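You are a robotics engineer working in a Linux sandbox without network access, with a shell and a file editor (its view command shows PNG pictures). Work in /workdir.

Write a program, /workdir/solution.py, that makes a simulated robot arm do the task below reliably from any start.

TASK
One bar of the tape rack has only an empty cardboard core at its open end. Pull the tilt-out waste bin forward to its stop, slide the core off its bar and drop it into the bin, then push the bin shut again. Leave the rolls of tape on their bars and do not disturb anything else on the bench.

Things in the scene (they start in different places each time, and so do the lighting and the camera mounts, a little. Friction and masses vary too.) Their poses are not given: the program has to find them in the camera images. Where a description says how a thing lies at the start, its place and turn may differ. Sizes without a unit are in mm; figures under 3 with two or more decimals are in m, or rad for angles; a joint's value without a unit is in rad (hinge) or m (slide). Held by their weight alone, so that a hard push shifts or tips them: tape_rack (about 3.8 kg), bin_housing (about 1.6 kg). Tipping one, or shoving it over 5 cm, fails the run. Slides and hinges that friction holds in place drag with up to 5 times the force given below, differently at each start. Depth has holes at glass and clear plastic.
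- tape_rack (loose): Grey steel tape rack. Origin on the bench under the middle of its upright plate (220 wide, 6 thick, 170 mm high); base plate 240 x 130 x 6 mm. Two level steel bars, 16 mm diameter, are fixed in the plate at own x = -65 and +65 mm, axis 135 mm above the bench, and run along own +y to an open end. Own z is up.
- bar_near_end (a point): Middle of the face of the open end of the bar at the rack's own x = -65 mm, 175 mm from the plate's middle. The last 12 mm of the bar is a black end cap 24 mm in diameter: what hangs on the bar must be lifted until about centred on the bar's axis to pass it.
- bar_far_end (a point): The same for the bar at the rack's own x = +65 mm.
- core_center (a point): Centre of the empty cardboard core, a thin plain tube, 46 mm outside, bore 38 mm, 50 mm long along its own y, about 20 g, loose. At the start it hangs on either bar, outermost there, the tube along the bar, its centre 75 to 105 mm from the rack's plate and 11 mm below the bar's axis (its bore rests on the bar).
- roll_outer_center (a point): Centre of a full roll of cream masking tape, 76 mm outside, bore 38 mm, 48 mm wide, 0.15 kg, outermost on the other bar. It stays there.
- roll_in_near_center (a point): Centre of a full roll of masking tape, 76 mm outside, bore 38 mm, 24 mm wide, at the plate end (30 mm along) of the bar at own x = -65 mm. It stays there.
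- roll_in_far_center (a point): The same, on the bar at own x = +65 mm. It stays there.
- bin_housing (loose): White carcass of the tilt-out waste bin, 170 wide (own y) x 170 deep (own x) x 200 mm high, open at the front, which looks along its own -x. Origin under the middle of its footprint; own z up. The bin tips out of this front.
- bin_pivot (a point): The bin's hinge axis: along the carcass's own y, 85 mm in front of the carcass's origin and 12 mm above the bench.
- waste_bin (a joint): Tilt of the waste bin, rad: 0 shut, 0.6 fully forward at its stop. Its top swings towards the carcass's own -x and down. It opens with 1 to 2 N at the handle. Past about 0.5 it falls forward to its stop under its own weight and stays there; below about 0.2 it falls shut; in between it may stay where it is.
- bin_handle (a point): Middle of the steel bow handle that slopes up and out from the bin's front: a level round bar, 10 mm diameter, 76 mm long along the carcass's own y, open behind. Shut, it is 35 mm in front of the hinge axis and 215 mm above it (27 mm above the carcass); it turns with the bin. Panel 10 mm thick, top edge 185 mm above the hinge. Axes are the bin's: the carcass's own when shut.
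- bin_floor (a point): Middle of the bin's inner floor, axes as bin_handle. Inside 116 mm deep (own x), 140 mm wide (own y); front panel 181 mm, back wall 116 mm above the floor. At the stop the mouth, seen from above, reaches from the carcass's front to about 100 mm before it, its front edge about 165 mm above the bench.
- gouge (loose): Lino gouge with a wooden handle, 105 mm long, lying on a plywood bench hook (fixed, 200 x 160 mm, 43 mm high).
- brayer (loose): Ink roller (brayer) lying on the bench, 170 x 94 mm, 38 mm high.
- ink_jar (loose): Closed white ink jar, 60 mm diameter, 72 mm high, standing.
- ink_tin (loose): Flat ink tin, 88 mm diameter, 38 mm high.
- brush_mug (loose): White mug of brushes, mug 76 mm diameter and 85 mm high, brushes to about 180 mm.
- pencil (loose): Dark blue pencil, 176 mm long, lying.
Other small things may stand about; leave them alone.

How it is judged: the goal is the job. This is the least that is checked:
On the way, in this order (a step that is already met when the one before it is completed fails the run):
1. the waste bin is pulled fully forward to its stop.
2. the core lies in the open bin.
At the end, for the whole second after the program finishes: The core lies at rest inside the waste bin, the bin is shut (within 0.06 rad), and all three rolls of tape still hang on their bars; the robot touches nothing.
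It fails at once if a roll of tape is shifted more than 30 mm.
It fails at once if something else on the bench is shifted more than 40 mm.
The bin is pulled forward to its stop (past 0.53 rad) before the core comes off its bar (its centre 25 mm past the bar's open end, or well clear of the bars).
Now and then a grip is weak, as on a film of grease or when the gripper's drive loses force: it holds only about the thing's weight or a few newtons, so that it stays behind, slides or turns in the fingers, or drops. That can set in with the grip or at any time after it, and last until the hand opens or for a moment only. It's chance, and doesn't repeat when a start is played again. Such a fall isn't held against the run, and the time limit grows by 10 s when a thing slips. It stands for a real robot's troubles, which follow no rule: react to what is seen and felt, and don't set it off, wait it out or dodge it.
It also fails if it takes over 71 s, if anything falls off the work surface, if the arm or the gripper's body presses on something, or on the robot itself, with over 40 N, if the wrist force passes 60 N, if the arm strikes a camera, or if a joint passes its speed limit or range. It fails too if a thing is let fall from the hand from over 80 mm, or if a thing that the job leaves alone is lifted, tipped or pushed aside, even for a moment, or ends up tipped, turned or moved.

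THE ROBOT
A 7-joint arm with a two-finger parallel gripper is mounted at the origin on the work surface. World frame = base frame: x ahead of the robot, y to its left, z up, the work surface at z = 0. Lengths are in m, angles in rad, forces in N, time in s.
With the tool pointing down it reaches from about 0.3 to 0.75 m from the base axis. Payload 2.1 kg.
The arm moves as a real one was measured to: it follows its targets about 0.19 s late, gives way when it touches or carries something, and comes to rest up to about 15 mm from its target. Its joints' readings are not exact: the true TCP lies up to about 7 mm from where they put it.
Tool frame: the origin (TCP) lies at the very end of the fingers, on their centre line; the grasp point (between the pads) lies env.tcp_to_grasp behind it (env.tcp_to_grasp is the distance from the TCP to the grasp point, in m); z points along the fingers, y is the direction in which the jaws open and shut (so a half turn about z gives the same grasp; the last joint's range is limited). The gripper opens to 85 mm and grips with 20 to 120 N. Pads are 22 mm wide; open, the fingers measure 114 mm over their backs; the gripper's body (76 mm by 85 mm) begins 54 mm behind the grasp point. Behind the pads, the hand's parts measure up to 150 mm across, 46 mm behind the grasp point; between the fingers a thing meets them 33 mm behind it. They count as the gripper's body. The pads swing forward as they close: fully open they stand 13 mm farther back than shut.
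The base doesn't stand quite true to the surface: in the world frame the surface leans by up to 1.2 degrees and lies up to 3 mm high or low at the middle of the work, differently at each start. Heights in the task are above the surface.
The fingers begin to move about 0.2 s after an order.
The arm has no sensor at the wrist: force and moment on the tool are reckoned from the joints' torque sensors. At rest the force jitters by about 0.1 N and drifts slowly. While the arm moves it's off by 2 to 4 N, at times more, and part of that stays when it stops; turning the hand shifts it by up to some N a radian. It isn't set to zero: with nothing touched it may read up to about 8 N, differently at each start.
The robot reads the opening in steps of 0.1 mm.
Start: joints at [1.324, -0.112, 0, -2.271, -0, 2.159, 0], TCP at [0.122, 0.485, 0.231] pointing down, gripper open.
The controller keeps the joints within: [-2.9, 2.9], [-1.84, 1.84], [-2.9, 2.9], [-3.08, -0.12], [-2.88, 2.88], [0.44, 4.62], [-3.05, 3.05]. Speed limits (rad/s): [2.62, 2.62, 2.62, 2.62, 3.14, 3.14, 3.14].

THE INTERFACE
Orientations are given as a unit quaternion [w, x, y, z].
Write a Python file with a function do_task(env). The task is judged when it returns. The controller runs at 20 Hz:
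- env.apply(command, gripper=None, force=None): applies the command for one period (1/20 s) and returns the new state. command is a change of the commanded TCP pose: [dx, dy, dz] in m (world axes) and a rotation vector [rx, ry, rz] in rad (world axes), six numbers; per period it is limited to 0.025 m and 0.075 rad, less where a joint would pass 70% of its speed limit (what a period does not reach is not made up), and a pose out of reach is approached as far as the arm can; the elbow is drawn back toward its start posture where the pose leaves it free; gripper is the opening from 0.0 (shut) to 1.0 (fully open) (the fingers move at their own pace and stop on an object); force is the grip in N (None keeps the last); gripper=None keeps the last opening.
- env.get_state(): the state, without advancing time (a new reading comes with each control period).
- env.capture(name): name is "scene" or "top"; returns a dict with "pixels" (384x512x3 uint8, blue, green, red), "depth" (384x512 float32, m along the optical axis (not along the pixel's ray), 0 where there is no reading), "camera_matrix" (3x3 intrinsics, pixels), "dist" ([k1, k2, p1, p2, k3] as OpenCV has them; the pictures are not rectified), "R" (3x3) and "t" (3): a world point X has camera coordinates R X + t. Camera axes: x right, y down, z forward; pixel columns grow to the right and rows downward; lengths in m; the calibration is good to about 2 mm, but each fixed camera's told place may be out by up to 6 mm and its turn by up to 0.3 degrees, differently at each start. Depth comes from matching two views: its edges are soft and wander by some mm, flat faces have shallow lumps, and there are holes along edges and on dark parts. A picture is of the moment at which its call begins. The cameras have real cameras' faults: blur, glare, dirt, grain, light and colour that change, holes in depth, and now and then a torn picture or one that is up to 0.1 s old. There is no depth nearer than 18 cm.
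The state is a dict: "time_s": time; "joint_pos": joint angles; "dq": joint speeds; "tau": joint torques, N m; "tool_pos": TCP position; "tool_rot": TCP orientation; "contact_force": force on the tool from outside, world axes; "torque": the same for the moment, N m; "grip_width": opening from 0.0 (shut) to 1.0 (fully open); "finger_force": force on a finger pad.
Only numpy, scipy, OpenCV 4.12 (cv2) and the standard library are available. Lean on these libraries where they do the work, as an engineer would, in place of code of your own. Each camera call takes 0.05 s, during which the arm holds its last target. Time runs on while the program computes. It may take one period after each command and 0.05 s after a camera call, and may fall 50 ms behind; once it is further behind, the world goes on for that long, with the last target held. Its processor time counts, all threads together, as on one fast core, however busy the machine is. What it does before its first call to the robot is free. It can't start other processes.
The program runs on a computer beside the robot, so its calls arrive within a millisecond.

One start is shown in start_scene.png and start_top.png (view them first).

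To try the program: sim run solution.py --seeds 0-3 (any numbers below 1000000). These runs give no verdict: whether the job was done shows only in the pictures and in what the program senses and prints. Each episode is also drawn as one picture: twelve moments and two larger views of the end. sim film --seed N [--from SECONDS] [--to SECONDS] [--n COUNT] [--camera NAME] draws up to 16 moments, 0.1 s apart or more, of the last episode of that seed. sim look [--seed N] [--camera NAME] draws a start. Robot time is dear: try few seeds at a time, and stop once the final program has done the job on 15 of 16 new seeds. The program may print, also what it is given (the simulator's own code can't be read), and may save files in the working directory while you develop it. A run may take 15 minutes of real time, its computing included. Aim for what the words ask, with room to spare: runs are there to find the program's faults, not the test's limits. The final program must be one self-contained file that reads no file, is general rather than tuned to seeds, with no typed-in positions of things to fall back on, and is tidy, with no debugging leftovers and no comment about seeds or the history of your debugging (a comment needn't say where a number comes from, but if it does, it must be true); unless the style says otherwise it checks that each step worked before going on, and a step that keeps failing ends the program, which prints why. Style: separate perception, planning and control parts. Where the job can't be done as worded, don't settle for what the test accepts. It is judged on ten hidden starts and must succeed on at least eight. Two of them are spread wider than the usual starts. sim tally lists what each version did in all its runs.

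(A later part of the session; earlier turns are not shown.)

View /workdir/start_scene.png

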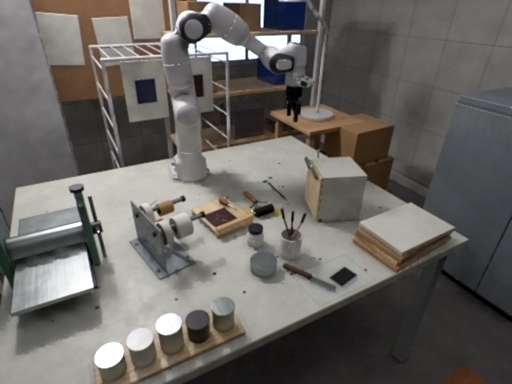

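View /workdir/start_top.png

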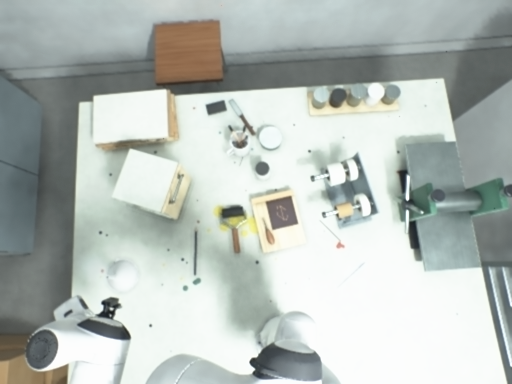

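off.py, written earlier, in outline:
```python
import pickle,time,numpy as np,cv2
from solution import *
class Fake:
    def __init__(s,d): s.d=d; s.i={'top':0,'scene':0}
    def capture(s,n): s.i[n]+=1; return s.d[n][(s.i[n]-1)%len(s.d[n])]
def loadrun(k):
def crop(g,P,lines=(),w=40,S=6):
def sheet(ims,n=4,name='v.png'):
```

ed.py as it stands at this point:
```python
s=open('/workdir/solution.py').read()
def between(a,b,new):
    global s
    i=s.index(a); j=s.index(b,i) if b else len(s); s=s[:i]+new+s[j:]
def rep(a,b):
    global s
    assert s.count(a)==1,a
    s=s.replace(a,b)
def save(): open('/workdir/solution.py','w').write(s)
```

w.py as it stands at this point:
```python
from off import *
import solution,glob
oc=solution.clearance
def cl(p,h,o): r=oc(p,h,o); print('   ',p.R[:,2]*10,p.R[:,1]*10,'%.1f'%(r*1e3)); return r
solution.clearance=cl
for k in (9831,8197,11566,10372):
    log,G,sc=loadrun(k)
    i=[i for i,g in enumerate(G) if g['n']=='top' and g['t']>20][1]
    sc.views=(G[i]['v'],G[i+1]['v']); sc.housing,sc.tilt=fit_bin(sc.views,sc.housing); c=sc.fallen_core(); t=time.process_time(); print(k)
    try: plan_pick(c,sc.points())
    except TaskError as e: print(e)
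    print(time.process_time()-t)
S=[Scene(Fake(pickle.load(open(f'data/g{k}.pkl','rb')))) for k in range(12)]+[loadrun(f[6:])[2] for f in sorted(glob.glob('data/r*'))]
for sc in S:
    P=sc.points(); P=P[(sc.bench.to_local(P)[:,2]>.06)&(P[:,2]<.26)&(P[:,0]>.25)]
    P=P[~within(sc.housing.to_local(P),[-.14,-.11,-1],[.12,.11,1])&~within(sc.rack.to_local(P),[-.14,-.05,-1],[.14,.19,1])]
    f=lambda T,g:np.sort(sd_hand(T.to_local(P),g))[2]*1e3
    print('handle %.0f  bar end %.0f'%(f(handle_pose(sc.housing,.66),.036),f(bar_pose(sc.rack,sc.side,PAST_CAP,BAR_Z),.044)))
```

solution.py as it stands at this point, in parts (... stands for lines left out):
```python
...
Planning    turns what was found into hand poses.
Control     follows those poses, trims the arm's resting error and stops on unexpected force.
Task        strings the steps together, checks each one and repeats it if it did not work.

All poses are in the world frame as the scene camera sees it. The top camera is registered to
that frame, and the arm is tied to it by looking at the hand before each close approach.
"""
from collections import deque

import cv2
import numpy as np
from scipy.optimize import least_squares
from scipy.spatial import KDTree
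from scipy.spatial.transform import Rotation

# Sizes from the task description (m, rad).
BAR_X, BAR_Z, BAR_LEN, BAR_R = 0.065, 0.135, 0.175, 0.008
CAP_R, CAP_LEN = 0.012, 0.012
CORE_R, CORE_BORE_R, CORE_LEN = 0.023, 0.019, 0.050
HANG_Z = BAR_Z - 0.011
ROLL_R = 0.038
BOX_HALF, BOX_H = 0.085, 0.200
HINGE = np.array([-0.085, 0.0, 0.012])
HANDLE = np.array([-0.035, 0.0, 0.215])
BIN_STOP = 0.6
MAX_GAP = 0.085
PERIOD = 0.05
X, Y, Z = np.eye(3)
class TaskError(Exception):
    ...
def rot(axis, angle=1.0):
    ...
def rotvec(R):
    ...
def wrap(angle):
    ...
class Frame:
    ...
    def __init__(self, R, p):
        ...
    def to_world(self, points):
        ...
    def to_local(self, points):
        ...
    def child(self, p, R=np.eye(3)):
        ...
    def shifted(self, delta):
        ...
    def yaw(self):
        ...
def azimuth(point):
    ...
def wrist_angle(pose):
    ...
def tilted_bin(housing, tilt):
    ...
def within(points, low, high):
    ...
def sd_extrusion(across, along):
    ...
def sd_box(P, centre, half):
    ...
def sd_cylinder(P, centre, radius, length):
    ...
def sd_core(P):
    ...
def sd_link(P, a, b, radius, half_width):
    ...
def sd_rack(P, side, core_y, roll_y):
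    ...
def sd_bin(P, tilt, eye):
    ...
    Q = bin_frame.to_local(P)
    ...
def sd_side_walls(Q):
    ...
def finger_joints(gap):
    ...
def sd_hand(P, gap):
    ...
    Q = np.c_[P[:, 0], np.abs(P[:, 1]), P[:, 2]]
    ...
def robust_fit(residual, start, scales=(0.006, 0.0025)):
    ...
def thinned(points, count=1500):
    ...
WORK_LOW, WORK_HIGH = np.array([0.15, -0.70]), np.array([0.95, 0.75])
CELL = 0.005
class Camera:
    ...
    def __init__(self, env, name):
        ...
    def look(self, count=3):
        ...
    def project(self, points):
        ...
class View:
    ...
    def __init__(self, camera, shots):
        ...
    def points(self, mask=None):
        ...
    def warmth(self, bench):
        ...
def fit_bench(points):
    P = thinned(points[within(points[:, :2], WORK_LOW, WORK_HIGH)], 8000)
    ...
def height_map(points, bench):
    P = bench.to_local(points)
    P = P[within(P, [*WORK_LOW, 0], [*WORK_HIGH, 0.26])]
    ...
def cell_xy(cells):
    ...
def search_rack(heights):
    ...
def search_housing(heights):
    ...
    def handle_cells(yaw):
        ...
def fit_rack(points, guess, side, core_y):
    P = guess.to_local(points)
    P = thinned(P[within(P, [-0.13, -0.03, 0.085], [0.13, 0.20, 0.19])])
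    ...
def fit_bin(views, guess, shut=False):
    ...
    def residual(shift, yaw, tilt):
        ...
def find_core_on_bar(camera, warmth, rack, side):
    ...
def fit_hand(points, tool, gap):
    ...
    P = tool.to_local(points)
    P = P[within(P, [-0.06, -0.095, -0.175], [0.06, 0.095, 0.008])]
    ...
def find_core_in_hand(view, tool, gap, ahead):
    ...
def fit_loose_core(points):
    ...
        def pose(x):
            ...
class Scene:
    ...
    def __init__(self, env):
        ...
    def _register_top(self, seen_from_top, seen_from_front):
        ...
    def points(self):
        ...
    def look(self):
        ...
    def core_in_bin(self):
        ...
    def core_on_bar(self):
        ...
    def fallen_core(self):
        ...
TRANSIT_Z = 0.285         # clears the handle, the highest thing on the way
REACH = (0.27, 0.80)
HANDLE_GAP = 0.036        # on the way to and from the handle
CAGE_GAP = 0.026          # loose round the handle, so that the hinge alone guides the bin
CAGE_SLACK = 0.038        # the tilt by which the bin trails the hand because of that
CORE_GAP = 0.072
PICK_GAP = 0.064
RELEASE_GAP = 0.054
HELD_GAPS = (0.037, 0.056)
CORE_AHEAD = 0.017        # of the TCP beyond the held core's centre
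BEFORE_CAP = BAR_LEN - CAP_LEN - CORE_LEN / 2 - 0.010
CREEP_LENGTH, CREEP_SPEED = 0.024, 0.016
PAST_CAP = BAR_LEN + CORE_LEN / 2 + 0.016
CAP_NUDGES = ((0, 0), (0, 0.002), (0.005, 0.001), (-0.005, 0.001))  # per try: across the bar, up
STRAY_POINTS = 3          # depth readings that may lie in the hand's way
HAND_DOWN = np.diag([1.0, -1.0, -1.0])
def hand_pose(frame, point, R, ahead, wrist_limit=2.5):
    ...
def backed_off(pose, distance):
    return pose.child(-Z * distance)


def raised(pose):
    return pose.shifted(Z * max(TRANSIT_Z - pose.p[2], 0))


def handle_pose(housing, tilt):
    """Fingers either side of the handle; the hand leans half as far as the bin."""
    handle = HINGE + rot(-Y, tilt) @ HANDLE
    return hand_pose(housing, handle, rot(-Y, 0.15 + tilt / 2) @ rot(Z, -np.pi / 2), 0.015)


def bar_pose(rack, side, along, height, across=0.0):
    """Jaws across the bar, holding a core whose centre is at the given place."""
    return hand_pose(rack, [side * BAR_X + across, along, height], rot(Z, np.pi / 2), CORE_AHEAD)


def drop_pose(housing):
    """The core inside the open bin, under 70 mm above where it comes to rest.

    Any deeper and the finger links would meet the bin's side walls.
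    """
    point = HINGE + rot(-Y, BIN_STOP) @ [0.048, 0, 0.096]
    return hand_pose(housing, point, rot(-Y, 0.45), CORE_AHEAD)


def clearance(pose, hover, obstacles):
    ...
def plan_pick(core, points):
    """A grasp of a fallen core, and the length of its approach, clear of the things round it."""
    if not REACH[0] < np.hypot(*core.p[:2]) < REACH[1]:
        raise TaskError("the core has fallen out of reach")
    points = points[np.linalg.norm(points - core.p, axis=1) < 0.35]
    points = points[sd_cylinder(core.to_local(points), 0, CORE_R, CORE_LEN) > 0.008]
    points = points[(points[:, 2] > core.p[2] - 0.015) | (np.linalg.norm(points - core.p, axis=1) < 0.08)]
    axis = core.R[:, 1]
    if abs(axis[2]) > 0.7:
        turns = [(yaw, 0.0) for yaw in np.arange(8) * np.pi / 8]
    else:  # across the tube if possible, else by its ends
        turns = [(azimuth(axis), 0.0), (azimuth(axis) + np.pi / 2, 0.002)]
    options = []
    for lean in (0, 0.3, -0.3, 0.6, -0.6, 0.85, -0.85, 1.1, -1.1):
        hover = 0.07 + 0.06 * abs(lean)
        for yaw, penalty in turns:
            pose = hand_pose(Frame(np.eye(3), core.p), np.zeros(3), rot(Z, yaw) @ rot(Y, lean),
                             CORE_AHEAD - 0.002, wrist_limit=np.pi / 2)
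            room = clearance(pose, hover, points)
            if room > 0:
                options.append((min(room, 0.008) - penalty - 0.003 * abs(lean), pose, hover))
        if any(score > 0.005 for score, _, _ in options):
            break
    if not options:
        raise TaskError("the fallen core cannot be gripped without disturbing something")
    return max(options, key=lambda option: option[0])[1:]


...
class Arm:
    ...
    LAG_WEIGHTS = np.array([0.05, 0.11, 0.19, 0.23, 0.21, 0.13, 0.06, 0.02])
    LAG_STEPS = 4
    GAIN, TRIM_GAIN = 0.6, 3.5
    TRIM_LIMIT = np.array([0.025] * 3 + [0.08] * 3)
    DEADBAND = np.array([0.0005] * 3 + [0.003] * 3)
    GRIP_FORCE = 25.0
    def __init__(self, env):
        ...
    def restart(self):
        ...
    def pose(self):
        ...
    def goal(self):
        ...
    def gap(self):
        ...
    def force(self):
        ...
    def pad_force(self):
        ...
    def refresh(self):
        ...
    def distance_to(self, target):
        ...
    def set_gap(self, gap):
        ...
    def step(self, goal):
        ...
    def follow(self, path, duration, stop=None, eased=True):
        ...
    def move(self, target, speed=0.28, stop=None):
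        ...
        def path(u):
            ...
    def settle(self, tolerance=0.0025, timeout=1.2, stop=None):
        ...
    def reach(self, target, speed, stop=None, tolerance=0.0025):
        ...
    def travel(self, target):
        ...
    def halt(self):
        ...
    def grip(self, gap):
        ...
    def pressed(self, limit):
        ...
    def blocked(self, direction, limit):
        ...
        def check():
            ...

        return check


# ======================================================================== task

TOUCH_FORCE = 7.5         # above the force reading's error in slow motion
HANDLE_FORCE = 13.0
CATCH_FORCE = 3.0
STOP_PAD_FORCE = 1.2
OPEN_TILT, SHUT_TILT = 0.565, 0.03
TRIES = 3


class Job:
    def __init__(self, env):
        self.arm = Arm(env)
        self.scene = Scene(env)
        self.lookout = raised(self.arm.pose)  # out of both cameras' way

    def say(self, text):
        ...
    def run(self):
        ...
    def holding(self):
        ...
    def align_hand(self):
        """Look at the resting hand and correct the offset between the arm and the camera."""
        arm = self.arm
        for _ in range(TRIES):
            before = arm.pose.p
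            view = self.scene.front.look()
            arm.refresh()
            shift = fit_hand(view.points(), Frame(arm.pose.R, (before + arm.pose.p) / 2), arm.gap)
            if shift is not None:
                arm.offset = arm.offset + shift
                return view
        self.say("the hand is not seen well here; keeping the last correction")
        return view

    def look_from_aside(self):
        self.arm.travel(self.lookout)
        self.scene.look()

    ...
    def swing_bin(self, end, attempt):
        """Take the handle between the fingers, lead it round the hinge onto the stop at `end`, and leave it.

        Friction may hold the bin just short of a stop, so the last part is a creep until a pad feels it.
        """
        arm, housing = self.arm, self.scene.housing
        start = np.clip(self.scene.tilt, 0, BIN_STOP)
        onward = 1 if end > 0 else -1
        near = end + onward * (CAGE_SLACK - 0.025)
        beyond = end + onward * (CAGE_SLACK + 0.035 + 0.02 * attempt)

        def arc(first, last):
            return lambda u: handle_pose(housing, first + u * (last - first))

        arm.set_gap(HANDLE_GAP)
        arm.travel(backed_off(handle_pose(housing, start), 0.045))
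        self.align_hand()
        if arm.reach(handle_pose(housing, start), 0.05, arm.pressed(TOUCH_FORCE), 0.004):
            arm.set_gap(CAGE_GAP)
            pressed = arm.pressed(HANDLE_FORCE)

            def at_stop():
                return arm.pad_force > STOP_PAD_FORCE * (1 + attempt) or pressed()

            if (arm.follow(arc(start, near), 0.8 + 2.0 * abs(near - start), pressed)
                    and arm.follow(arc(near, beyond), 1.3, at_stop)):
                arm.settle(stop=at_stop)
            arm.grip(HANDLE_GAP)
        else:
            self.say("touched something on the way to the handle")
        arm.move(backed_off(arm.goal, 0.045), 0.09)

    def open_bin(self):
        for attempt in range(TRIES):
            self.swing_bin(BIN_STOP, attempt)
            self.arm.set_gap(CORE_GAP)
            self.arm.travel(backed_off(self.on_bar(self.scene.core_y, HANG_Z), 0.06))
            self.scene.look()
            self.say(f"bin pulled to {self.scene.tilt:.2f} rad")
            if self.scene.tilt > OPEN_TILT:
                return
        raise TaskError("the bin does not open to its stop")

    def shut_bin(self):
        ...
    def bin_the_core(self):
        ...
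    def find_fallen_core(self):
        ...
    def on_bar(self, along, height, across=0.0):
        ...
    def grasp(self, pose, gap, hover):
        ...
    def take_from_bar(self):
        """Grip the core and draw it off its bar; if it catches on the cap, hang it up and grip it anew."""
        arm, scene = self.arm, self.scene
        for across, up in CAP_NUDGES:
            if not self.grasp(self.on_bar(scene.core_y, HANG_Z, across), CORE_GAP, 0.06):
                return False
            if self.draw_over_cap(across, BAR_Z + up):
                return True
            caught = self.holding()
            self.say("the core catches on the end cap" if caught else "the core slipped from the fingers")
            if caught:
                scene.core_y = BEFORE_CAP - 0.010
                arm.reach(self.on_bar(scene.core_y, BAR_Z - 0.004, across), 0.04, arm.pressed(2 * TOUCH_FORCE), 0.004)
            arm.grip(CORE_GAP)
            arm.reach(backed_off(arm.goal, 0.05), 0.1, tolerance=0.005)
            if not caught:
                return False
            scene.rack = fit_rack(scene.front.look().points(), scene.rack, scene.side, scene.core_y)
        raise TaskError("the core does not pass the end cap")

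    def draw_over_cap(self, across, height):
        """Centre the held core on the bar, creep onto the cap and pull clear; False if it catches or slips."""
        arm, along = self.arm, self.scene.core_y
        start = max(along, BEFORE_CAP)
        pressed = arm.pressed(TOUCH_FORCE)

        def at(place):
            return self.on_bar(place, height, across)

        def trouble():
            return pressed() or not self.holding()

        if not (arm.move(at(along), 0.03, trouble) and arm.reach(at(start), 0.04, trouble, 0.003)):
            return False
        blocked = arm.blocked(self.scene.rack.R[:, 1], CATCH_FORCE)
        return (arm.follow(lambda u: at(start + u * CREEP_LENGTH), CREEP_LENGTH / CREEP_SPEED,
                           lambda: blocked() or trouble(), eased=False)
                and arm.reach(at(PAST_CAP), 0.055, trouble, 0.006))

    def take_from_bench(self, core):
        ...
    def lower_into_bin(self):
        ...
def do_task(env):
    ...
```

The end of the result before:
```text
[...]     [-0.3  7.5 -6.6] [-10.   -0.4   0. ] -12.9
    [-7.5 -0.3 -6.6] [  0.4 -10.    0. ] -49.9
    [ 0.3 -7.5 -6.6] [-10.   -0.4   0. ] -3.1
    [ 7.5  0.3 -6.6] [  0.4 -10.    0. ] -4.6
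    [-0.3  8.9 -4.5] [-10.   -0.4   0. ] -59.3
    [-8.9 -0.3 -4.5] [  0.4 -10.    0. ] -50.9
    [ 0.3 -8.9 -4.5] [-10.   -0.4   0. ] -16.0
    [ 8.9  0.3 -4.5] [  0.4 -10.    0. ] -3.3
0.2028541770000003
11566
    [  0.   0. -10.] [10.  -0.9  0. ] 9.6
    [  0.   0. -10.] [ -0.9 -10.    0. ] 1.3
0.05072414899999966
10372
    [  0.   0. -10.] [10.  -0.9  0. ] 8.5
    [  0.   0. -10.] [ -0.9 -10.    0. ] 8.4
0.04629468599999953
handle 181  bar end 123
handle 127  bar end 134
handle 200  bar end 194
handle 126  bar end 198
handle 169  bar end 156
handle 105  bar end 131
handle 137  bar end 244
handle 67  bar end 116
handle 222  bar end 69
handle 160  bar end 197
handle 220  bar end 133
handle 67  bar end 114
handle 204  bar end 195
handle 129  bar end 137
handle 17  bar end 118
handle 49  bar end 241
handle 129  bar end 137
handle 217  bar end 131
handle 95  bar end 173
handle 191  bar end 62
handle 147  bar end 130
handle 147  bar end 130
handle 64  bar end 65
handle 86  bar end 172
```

```bash
cd /workdir; export OMP_NUM_THREADS=1 OPENBLAS_NUM_THREADS=1
cat > w.py <<'E'
from off import *
for k in (10372,11566,7512):
    log,G,sc=loadrun(k)
    P=sc.points(); P=P[(sc.bench.to_local(P)[:,2]>.06)&(P[:,2]<.26)&(P[:,0]>.25)]
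    P=P[~within(sc.housing.to_local(P),[-.14,-.11,-1],[.12,.11,1])]
    for lean in (.48,.35,.25):
      for sh in (-.012,0,.012):
        T=hand_pose(sc.housing,HINGE+rot(-Y,.65)@HANDLE+Y*sh,rot(-Y,lean)@rot(Z,-np.pi/2),.015); d=sd_hand(T.to_local(P),.036); i=np.argsort(d)[:3]
        print(k,lean,sh,d[i]*1e3,(sc.housing.to_local(P[i[0]])-[HINGE[0],0,0])*1e3)
    if k==10372:
        C=sc.housing.to_world([-.22,0,.15]); ims=[crop(g,C) for g in G if len(g['c'])>2 and (g['t']<2 or 13<g['t']<15 or g['t']>46)]; sheet(ims)
E
python3 w.py
```

View /workdir/v.png

```text
10372 0.48 -0.012 [10.1 10.8 12.7] [-172.7  -24.   127.7]
10372 0.48 0 [15.2 15.9 16.5] [-114.9  -19.2  163.1]
10372 0.48 0.012 [22.9 23.9 24.3] [-112.5  -16.2  164.6]
10372 0.35 -0.012 [12.6 12.9 13.6] [-114.9  -19.2  163.1]
10372 0.35 0 [15.1 16.1 17.5] [-114.9  -19.2  163.1]
10372 0.35 0.012 [23.  23.4 23.9] [-112.5  -16.2  164.6]
10372 0.25 -0.012 [13.2 14.7 15.2] [-114.9  -19.2  163.1]
10372 0.25 0 [15.6 16.7 17.2] [-114.9  -19.2  163.1]
10372 0.25 0.012 [23.1 23.2 23.4] [-111.7  -10.9  145.4]
11566 0.48 -0.012 [35. 37. 38.] [-171.1  -57.5  164.4]
11566 0.48 0 [45.2 48.8 49. ] [-171.1  -57.5  164.4]
11566 0.48 0.012 [56.1 59.7 60.6] [-171.1  -57.5  164.4]
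11566 0.35 -0.012 [35.4 37.1 37.9] [-171.1  -57.5  164.4]
11566 0.35 0 [45.5 49.  49.6] [-171.1  -57.5  164.4]
11566 0.35 0.012 [56.3 60.4 61. ] [-171.1  -57.5  164.4]
11566 0.25 -0.012 [35.3 37.1 37.9] [-171.1  -57.5  164.4]
11566 0.25 0 [45.8 49.  49.9] [-171.1  -57.5  164.4]
11566 0.25 0.012 [56.6 60.9 61. ] [-171.1  -57.5  164.4]
7512 0.48 -0.012 [133.  133.9 135.5] [-195.7 -161.7  157.3]
7512 0.48 0 [144.9 145.9 147.5] [-195.7 -161.7  157.3]
7512 0.48 0.012 [156.9 157.9 159.4] [-195.7 -161.7  157.3]
7512 0.35 -0.012 [133.6 134.3 136.1] [-195.7 -161.7  157.3]
7512 0.35 0 [145.4 146.3 148. ] [-195.7 -161.7  157.3]
7512 0.35 0.012 [157.4 158.2 159.9] [-195.7 -161.7  157.3]
7512 0.25 -0.012 [134.1 134.8 136.6] [-195.7 -161.7  157.3]
7512 0.25 0 [146.  146.7 148.5] [-195.7 -161.7  157.3]
7512 0.25 0.012 [157.8 158.6 160.4] [-195.7 -161.7  157.3]
```

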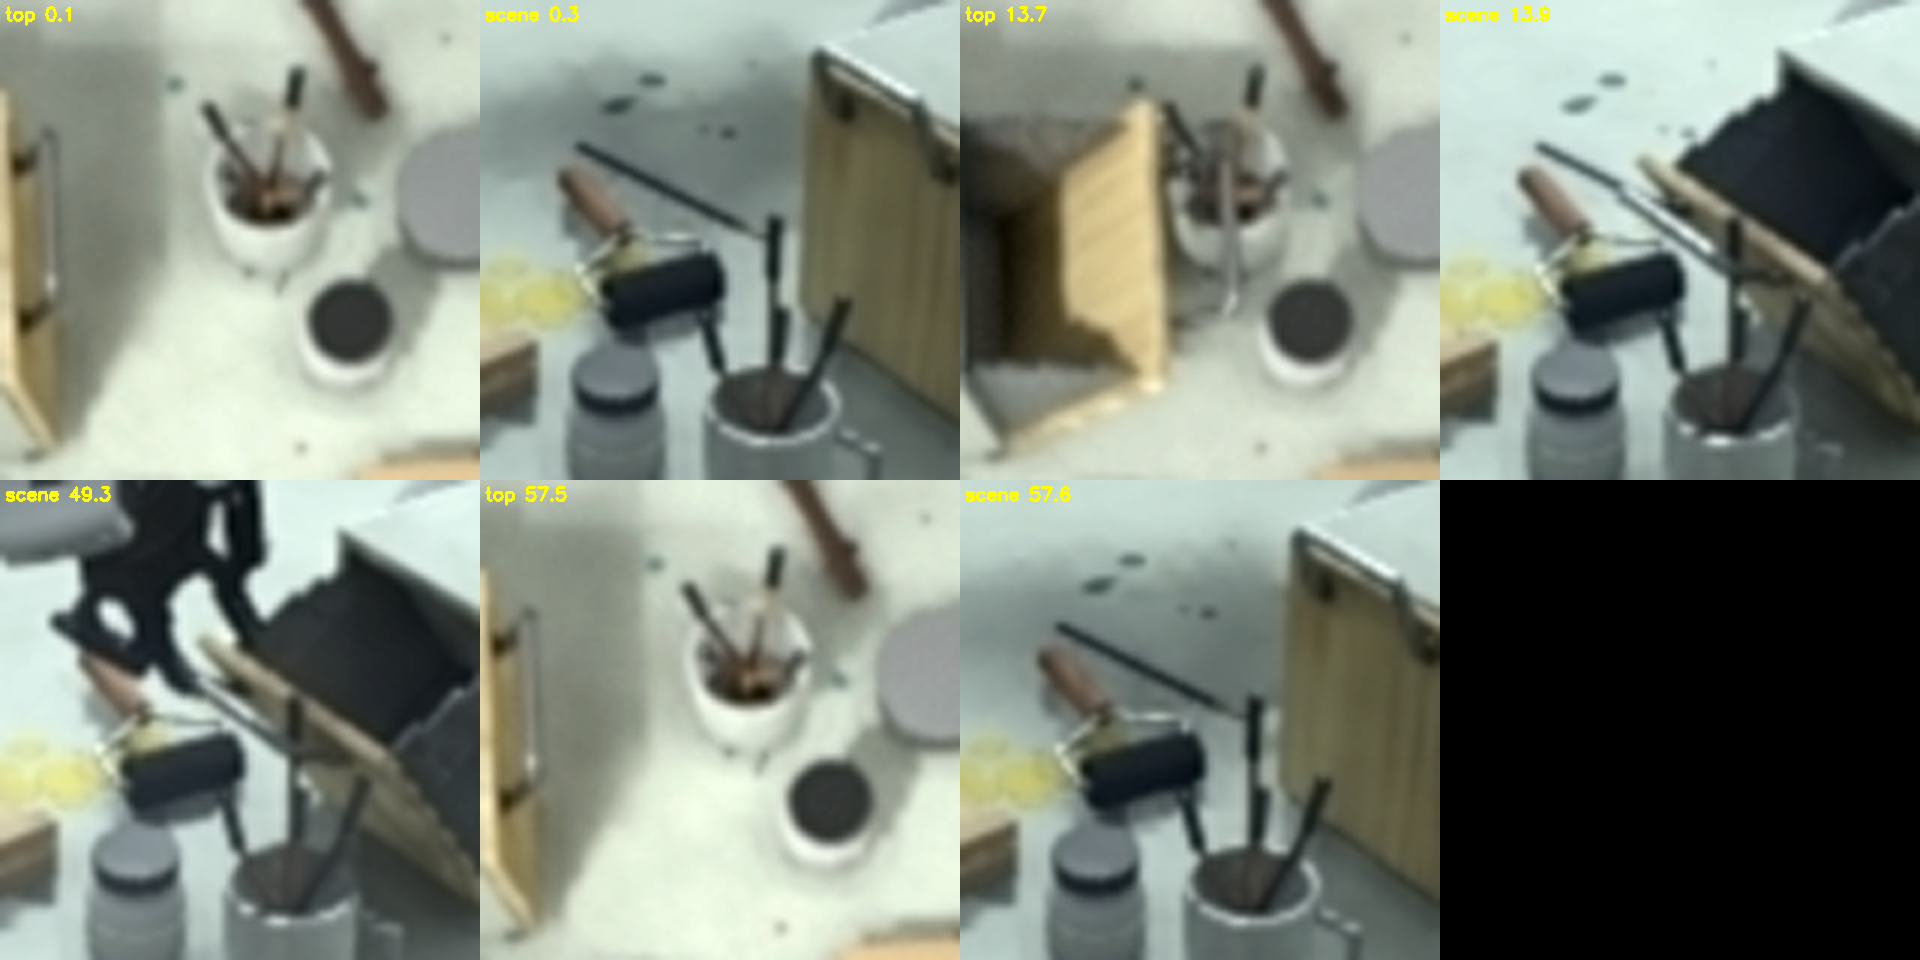

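```bash
cd /workdir; export OMP_NUM_THREADS=1 OPENBLAS_NUM_THREADS=1
python3 - <<'EOF'
from ed import *
between("def handle_pose(","def bar_pose",'''def handle_pose(housing, tilt, along):
    """Fingers either side of the handle, `along` from its middle; the hand leans less than the bin."""
    handle = HINGE + rot(-Y, tilt) @ HANDLE + Y * along
    return hand_pose(housing, handle, rot(-Y, 0.15 + 0.35 * tilt) @ rot(Z, -np.pi / 2), 0.015)


def plan_handle_grip(housing, points):
    """The place along the handle that keeps the hand farthest from things in front of the shut bin."""
    ahead = points[within(housing.to_local(points), [-0.40, -0.15, 0.10], [-0.15, 0.15, 0.26])]
    if len(ahead) <= STRAY_POINTS:
        return 0.0

    def room(along):
        distances = sd_hand(handle_pose(housing, BIN_STOP + CAGE_SLACK, along).to_local(ahead), HANDLE_GAP)
        return min(np.sort(distances)[STRAY_POINTS], 0.04)

    return max((0.0, -0.012, 0.012), key=room)


''')
rep("handle_pose(housing, first + u * (last - first))","at(first + u * (last - first))")
rep('''        def arc(first''','''        def at(tilt):
            return handle_pose(self.scene.housing, tilt, self.handle_grip)

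        def arc(first''')
s=__import__('ed').s
rep("backed_off(handle_pose(housing, start), 0.045)","backed_off(at(start), 0.045)")
rep("arm.reach(handle_pose(housing, start),","arm.reach(at(start),")
rep("        arm, housing = self.arm, self.scene.housing\n        start","        arm = self.arm\n        start")
rep("        self.scene = Scene(env)\n","        self.scene = retried(lambda: Scene(env))\n        self.handle_grip = plan_handle_grip(self.scene.housing, self.scene.points())\n")
rep('''class Job:''','''def retried(perceive):
    """Look again if the pictures made no sense."""
    for _ in range(TRIES - 1):
        with suppress(TaskError):
            return perceive()
    return perceive()


class Job:''')
rep("from collections import deque\n","from collections import deque\nfrom contextlib import suppress\n")
import ed; ed.s=ed.s.replace("self.scene.look()","retried(self.scene.look)")
rep("0.85, -0.85, 1.1, -1.1","0.85, -0.85")
rep("if room > 0:","if room > 0.002:")
rep("self.on_bar(scene.core_y, BAR_Z - 0.004, across), 0.04, arm.pressed(2 * TOUCH_FORCE), 0.004)","self.on_bar(scene.core_y, BAR_Z, across), 0.04, arm.pressed(HANDLE_FORCE), 0.004)")
rep("HANDLE_FORCE = 13.0","FIRM_FORCE = 13.0         # for moves in which some contact is expected")
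ed.s=ed.s.replace("HANDLE_FORCE","FIRM_FORCE")
rep("CATCH_FORCE = 3.0","CATCH_FORCE = 3.0         # a sudden rise along the bar")
rep("STOP_PAD_FORCE = 1.2","STOP_PAD_FORCE = 1.2      # on a pad, when the bin meets a stop")
save()
EOF
cat > w.py <<'E'
from off import *
import solution,glob,sys
orf=solution.robust_fit; out=[]
def rf(*a,**k): r=orf(*a,**k); out.append(r[1]); return r
solution.robust_fit=rf; A=[]
for k in range(12): out.clear(); s=Scene(Fake(pickle.load(open(f'data/g{k}.pkl','rb')))); A.append(list(out))
for f in sorted(glob.glob('data/r*')):
    out.clear(); log,G,sc=loadrun(f[6:]); A.append(list(out)); out.clear()
    for g in G:
        if g['n']=='scene' and g['t']>2 and len(g['c'])==3: fit_hand(g['v'].points(),g['T'].shifted(g['off']),g['gap'])
    print(np.array(out)*100,plan_handle_grip(sc.housing,sc.points()))
print(np.min(A,0)*100)
E
python3 w.py; awk 'length>120' solution.py; sed -n '/^# =* task/,$p' solution.py
```

```text
[82.  92.9 91.1 70.6 65.6 82.4 84.3 25.6 75.2 82.8 80.8] 0.0
[88.3 87.6 87.4 73.7 76.6 77.4 75.2 25.6 76.1 87.4 80.7] 0.0
[88.8 90.3 73.9 80.7 86.8 79.8 71.9 85.5 80.8] 0.012
[84.  93.7 78.1 83.6 90.9 84.1 68.4 85.9 71.2] 0.0
[92.1 72.6 68.3 87.1 74.6] 0.0
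[78.8 80.1 82.4 81.4 82.9] 0.0
[78.3 91.6 81.1 86.7 85.5] 0.0
[86.3 73.1 90.8 84.6 74.9 85.7 79.1] 0.0
[85.5 71.2 87.5 77.  88.1] 0.0
[86.2 74.1 72.6 83.7 75.4] 0.0
[84.3 86.3 76.6 74.6] 0.0
[83.9 91.2 76.9 77.3 89.  83.9 71.6 83.1 72.8] 0.0
[89.3 91.2 92.3 89.  88.4 90.7 89.7 90.2]
    rims = np.array([[x, CORE_R * np.cos(a), CORE_R * np.sin(a)] for a in angles for x in (-CORE_LEN / 2, CORE_LEN / 2)])
    way = [backed_off(pose, back) for back in np.linspace(0, hover, 5)] + [above.shifted(Z * up) for up in (0.03, 0.06, 0.10)]
# ======================================================================== task

TOUCH_FORCE = 7.5         # above the force reading's error in slow motion
FIRM_FORCE = 13.0         # for moves in which some contact is expected
CATCH_FORCE = 3.0         # a sudden rise along the bar
STOP_PAD_FORCE = 1.2      # on a pad, when the bin meets a stop
OPEN_TILT, SHUT_TILT = 0.565, 0.03
TRIES = 3


def retried(perceive):
    """Look again if the pictures made no sense."""
    for _ in range(TRIES - 1):
        with suppress(TaskError):
            return perceive()
    return perceive()


class Job:
    def __init__(self, env):
        self.arm = Arm(env)
        self.scene = retried(lambda: Scene(env))
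        self.handle_grip = plan_handle_grip(self.scene.housing, self.scene.points())
        self.lookout = raised(self.arm.pose)  # out of both cameras' way

    def say(self, text):
        print(f"[{self.arm.state['time_s']:5.1f} s] {text}")

    def run(self):
        self.open_bin()
        self.bin_the_core()
        self.shut_bin()
        self.say("done: the core is in the bin and the bin is shut")

    def holding(self):
        return HELD_GAPS[0] < self.arm.gap < HELD_GAPS[1]

    def align_hand(self):
        """Look at the resting hand and correct the offset between the arm and the camera."""
        arm = self.arm
        for _ in range(TRIES):
            before = arm.pose.p
            view = self.scene.front.look()
            arm.refresh()
            shift = fit_hand(view.points(), Frame(arm.pose.R, (before + arm.pose.p) / 2), arm.gap)
            if shift is not None:
                arm.offset = arm.offset + shift
                return view
        self.say("the hand is not seen well here; keeping the last correction")
        return view

    def look_from_aside(self):
        self.arm.travel(self.lookout)
        retried(self.scene.look)

    # ---- the bin

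    def swing_bin(self, end, attempt):
        """Take the handle between the fingers, lead it round the hinge onto the stop at `end`, and leave it.

        Friction may hold the bin just short of a stop, so the last part is a creep until a pad feels it.
        """
        arm = self.arm
        start = np.clip(self.scene.tilt, 0, BIN_STOP)
        onward = 1 if end > 0 else -1
        near = end + onward * (CAGE_SLACK - 0.025)
        beyond = end + onward * (CAGE_SLACK + 0.035 + 0.02 * attempt)

        def at(tilt):
            return handle_pose(self.scene.housing, tilt, self.handle_grip)

        def arc(first, last):
            return lambda u: at(first + u * (last - first))

        arm.set_gap(HANDLE_GAP)
        arm.travel(backed_off(at(start), 0.045))
        self.align_hand()
        if arm.reach(at(start), 0.05, arm.pressed(TOUCH_FORCE), 0.004):
            arm.set_gap(CAGE_GAP)
            pressed = arm.pressed(FIRM_FORCE)

            def at_stop():
                return arm.pad_force > STOP_PAD_FORCE * (1 + attempt) or pressed()

            if (arm.follow(arc(start, near), 0.8 + 2.0 * abs(near - start), pressed)
                    and arm.follow(arc(near, beyond), 1.3, at_stop)):
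                arm.settle(stop=at_stop)
            arm.grip(HANDLE_GAP)
        else:
            self.say("touched something on the way to the handle")
        arm.move(backed_off(arm.goal, 0.045), 0.09)

    def open_bin(self):
        for attempt in range(TRIES):
            self.swing_bin(BIN_STOP, attempt)
            self.arm.set_gap(CORE_GAP)
            self.arm.travel(backed_off(self.on_bar(self.scene.core_y, HANG_Z), 0.06))
            retried(self.scene.look)
            self.say(f"bin pulled to {self.scene.tilt:.2f} rad")
            if self.scene.tilt > OPEN_TILT:
                return
        raise TaskError("the bin does not open to its stop")

    def shut_bin(self):
        for attempt in range(TRIES):
            self.swing_bin(0.0, attempt)
            self.look_from_aside()
            tilt = self.scene.tilt - self.scene.tilt_when_shut
            self.say(f"bin pushed to {tilt:.2f} rad")
            if tilt < SHUT_TILT:
                return
        raise TaskError("the bin does not shut")

    # ---- the core

    def bin_the_core(self):
        """Take the core from wherever it is until it is seen in the bin."""
        scene, fallen = self.scene, None
        for _ in range(TRIES + 1):
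            taken = self.take_from_bar() if fallen is None else self.take_from_bench(fallen)
            released = taken and self.lower_into_bin()
            self.look_from_aside()
            if scene.core_in_bin():
                self.say("the core lies in the bin")
                return
            if scene.core_on_bar():
                self.say("the core is still on its bar")
                fallen = None
            else:
                fallen = self.find_fallen_core()
                if fallen is None and released:
                    self.say("the core was let go inside the bin and is nowhere outside it")
                    return
                if fallen is None:
                    raise TaskError("the core has fallen and is not to be seen")
                self.say(f"the core has fallen to {np.round(fallen.p, 3)}")
            if scene.tilt < OPEN_TILT:
                self.open_bin()
        raise TaskError("the core keeps slipping from the hand")

    def find_fallen_core(self):
        """Its pose once it has stopped rolling, or None."""
        core = self.scene.fallen_core()
        for _ in range(2 * TRIES):
            retried(self.scene.look)
            last, core = core, self.scene.fallen_core()
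            if last is None and core is None:
                break
            if last is not None and core is not None and np.linalg.norm(core.p - last.p) < 0.004:
                break
        return core

    def on_bar(self, along, height, across=0.0):
        return bar_pose(self.scene.rack, self.scene.side, along, height, across)

    def grasp(self, pose, gap, hover):
        """Come down on the core and close; if that fails, leave it and go back up."""
        arm, above = self.arm, backed_off(pose, hover)
        arm.set_gap(gap)
        if arm.distance_to(above) > 0.04:
            arm.travel(above)
        elif arm.distance_to(above) > 0.008:
            arm.reach(above, 0.1, tolerance=0.005)
        self.align_hand()
        if arm.reach(pose, 0.05, arm.pressed(TOUCH_FORCE)) or arm.distance_to(pose) < 0.007:
            arm.grip(0)
            if self.holding():
                return True
        self.say("did not get hold of the core")
        arm.grip(gap)
        arm.move(above, 0.1)
        return False

    def take_from_bar(self):
        """Grip the core and draw it off its bar; if it catches on the cap, hang it up and grip it anew."""
        arm, scene = self.arm, self.scene
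        for across, up in CAP_NUDGES:
            if not self.grasp(self.on_bar(scene.core_y, HANG_Z, across), CORE_GAP, 0.06):
                return False
            if self.draw_over_cap(across, BAR_Z + up):
                return True
            caught = self.holding()
            self.say("the core catches on the end cap" if caught else "the core slipped from the fingers")
            if caught:
                scene.core_y = BEFORE_CAP - 0.010
                arm.reach(self.on_bar(scene.core_y, BAR_Z, across), 0.04, arm.pressed(FIRM_FORCE), 0.004)
            arm.grip(CORE_GAP)
            arm.reach(backed_off(arm.goal, 0.05), 0.1, tolerance=0.005)
            if not caught:
                return False
            scene.rack = fit_rack(scene.front.look().points(), scene.rack, scene.side, scene.core_y)
        raise TaskError("the core does not pass the end cap")

    def draw_over_cap(self, across, height):
        """Centre the held core on the bar, creep onto the cap and pull clear; False if it catches or slips."""
        arm, along = self.arm, self.scene.core_y
        start = max(along, BEFORE_CAP)
        pressed = arm.pressed(TOUCH_FORCE)

        def at(place):
            return self.on_bar(place, height, across)

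        def trouble():
            return pressed() or not self.holding()

        if not (arm.move(at(along), 0.03, trouble) and arm.reach(at(start), 0.04, trouble, 0.003)):
            return False
        blocked = arm.blocked(self.scene.rack.R[:, 1], CATCH_FORCE)
        return (arm.follow(lambda u: at(start + u * CREEP_LENGTH), CREEP_LENGTH / CREEP_SPEED,
                           lambda: blocked() or trouble(), eased=False)
                and arm.reach(at(PAST_CAP), 0.055, trouble, 0.006))

    def take_from_bench(self, core):
        pose, hover = plan_pick(core, self.scene.points())
        if not self.grasp(pose, PICK_GAP, hover):
            return False
        self.arm.move(backed_off(pose, hover), 0.08)
        return self.holding()

    def lower_into_bin(self):
        """Carry the core into the bin and let go; False if it was lost on the way."""
        arm, centred = self.arm, drop_pose(self.scene.housing)
        above = backed_off(centred, 0.15)
        arm.travel(above)
        for _ in range(TRIES):
            view = self.align_hand()
            if not self.holding():
                self.say("the core slipped from the fingers")
                return False
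            slide = find_core_in_hand(view, arm.pose, arm.gap, CORE_AHEAD) or 0.0
            drop = centred.child(-X * np.clip(slide - np.clip(slide, -0.008, 0.008), -0.015, 0.015))
            arm.reach(backed_off(drop, 0.10), 0.08)
            arm.reach(drop, 0.07, arm.pressed(TOUCH_FORCE), 0.004)
            low_enough = arm.pose.p[2] - drop.p[2] < 0.010
            if low_enough:
                arm.grip(RELEASE_GAP)
            arm.move(backed_off(drop, 0.06), 0.06)
            arm.move(above, 0.2)
            if low_enough:
                return True
            self.say("touched something on the way into the bin")
            arm.settle(0.005)
        raise TaskError("the core cannot be lowered into the bin")


def do_task(env):
    try:
        Job(env).run()
    except TaskError as error:
        print(f"Stopped: {error}")
```

```bash
cd /workdir; export OMP_NUM_THREADS=1 OPENBLAS_NUM_THREADS=1
python3 - <<'EOF'
from ed import *
rep("np.array([[x, CORE_R * np.cos(a), CORE_R * np.sin(a)] for a in angles for x in (-CORE_LEN / 2, CORE_LEN / 2)])","np.array([[end * CORE_LEN / 2, CORE_R * np.cos(a), CORE_R * np.sin(a)] for a in angles for end in (-1, 1)])")
rep("hover, 5)] + [above","hover, 5)]\n    way += [above")
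rep("[0.048, 0, 0.096]","[0.047, 0, 0.093]")
rep("drop.p[2] < 0.010","drop.p[2] < 0.007")
rep("    Any deeper and the finger links would meet the bin's side walls.","    Much deeper, and the finger links would meet the bin's side walls.")
save()
EOF
awk 'length>120' solution.py; sim run solution.py --seeds 100-107
```

```text
seed 100: ran (44.71 s, 0.66 s of it while the program computed)
  peaks (forces smoothed over 0.04 s; joint_speed as a share of its limit): {'wrist_N': 3.52, 'joint_speed': 0.39}
  printed:
    [ 13.5 s] bin pulled to 0.61 rad
    [ 30.5 s] the core lies in the bin
    [ 43.1 s] bin pushed to -0.00 rad
    [ 43.1 s] done: the core is in the bin and the bin is shut
seed 101: ran (45.13 s, 0.78 s of it while the program computed)
  peaks (forces smoothed over 0.04 s; joint_speed as a share of its limit): {'wrist_N': 3.33, 'joint_speed': 0.41}
  printed:
    [ 13.9 s] bin pulled to 0.59 rad
    [ 31.8 s] the core lies in the bin
    [ 43.5 s] bin pushed to -0.00 rad
    [ 43.5 s] done: the core is in the bin and the bin is shut
seed 102: ran (46.16 s, 0.71 s of it while the program computed)
  peaks (forces smoothed over 0.04 s; joint_speed as a share of its limit): {'wrist_N': 3.1, 'joint_speed': 0.4}
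  printed:
    [ 14.0 s] bin pulled to 0.60 rad
    [ 32.3 s] the core lies in the bin
    [ 44.6 s] bin pushed to 0.00 rad
    [ 44.6 s] done: the core is in the bin and the bin is shut
seed 103: ran (46.08 s, 0.73 s of it while the program computed)
  peaks (forces smoothed over 0.04 s; joint_speed as a share of its limit): {'wrist_N': 3.52, 'joint_speed': 0.38}
  printed:
    [ 14.8 s] bin pulled to 0.61 rad
    [ 32.3 s] the core lies in the bin
    [ 44.5 s] bin pushed to 0.00 rad
    [ 44.5 s] done: the core is in the bin and the bin is shut
seed 104: ran (44.78 s, 0.58 s of it while the program computed)
  peaks (forces smoothed over 0.04 s; joint_speed as a share of its limit): {'wrist_N': 3.32, 'joint_speed': 0.45}
  printed:
    [ 13.4 s] bin pulled to 0.60 rad
    [ 31.0 s] the core lies in the bin
    [ 43.2 s] bin pushed to -0.01 rad
    [ 43.2 s] done: the core is in the bin and the bin is shut
seed 105: ran (46.29 s, 0.74 s of it while the program computed)
  peaks (forces smoothed over 0.04 s; joint_speed as a share of its limit): {'wrist_N': 3.5, 'joint_speed': 0.38}
  printed:
    [ 14.6 s] bin pulled to 0.61 rad
    [ 32.9 s] the core lies in the bin
    [ 44.7 s] bin pushed to 0.00 rad
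    [ 44.7 s] done: the core is in the bin and the bin is shut
seed 106: ran (46.31 s, 0.71 s of it while the program computed)
  peaks (forces smoothed over 0.04 s; joint_speed as a share of its limit): {'wrist_N': 3.28, 'joint_speed': 0.43}
  printed:
    [ 14.4 s] bin pulled to 0.61 rad
    [ 32.6 s] the core lies in the bin
    [ 44.7 s] bin pushed to 0.00 rad
    [ 44.7 s] done: the core is in the bin and the bin is shut
seed 107: ran (44.73 s, 0.72 s of it while the program computed)
  peaks (forces smoothed over 0.04 s; joint_speed as a share of its limit): {'wrist_N': 2.65, 'joint_speed': 0.4}
  printed:
    [ 13.5 s] bin pulled to 0.60 rad
    [ 32.1 s] the core lies in the bin
    [ 43.1 s] bin pushed to -0.00 rad
    [ 43.1 s] done: the core is in the bin and the bin is shut
seed 100 drawn, picture: /workdir/pics/film_41_100.png
seed 101 drawn, picture: /workdir/pics/film_41_101.png
seed 102 drawn, picture: /workdir/pics/film_41_102.png
seed 103 drawn, picture: /workdir/pics/film_41_103.png
seed 104 drawn, picture: /workdir/pics/film_41_104.png
seed 105 drawn, picture: /workdir/pics/film_41_105.png
seed 106 drawn, picture: /workdir/pics/film_41_106.png
seed 107 drawn, picture: /workdir/pics/film_41_107.png
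8 run
```

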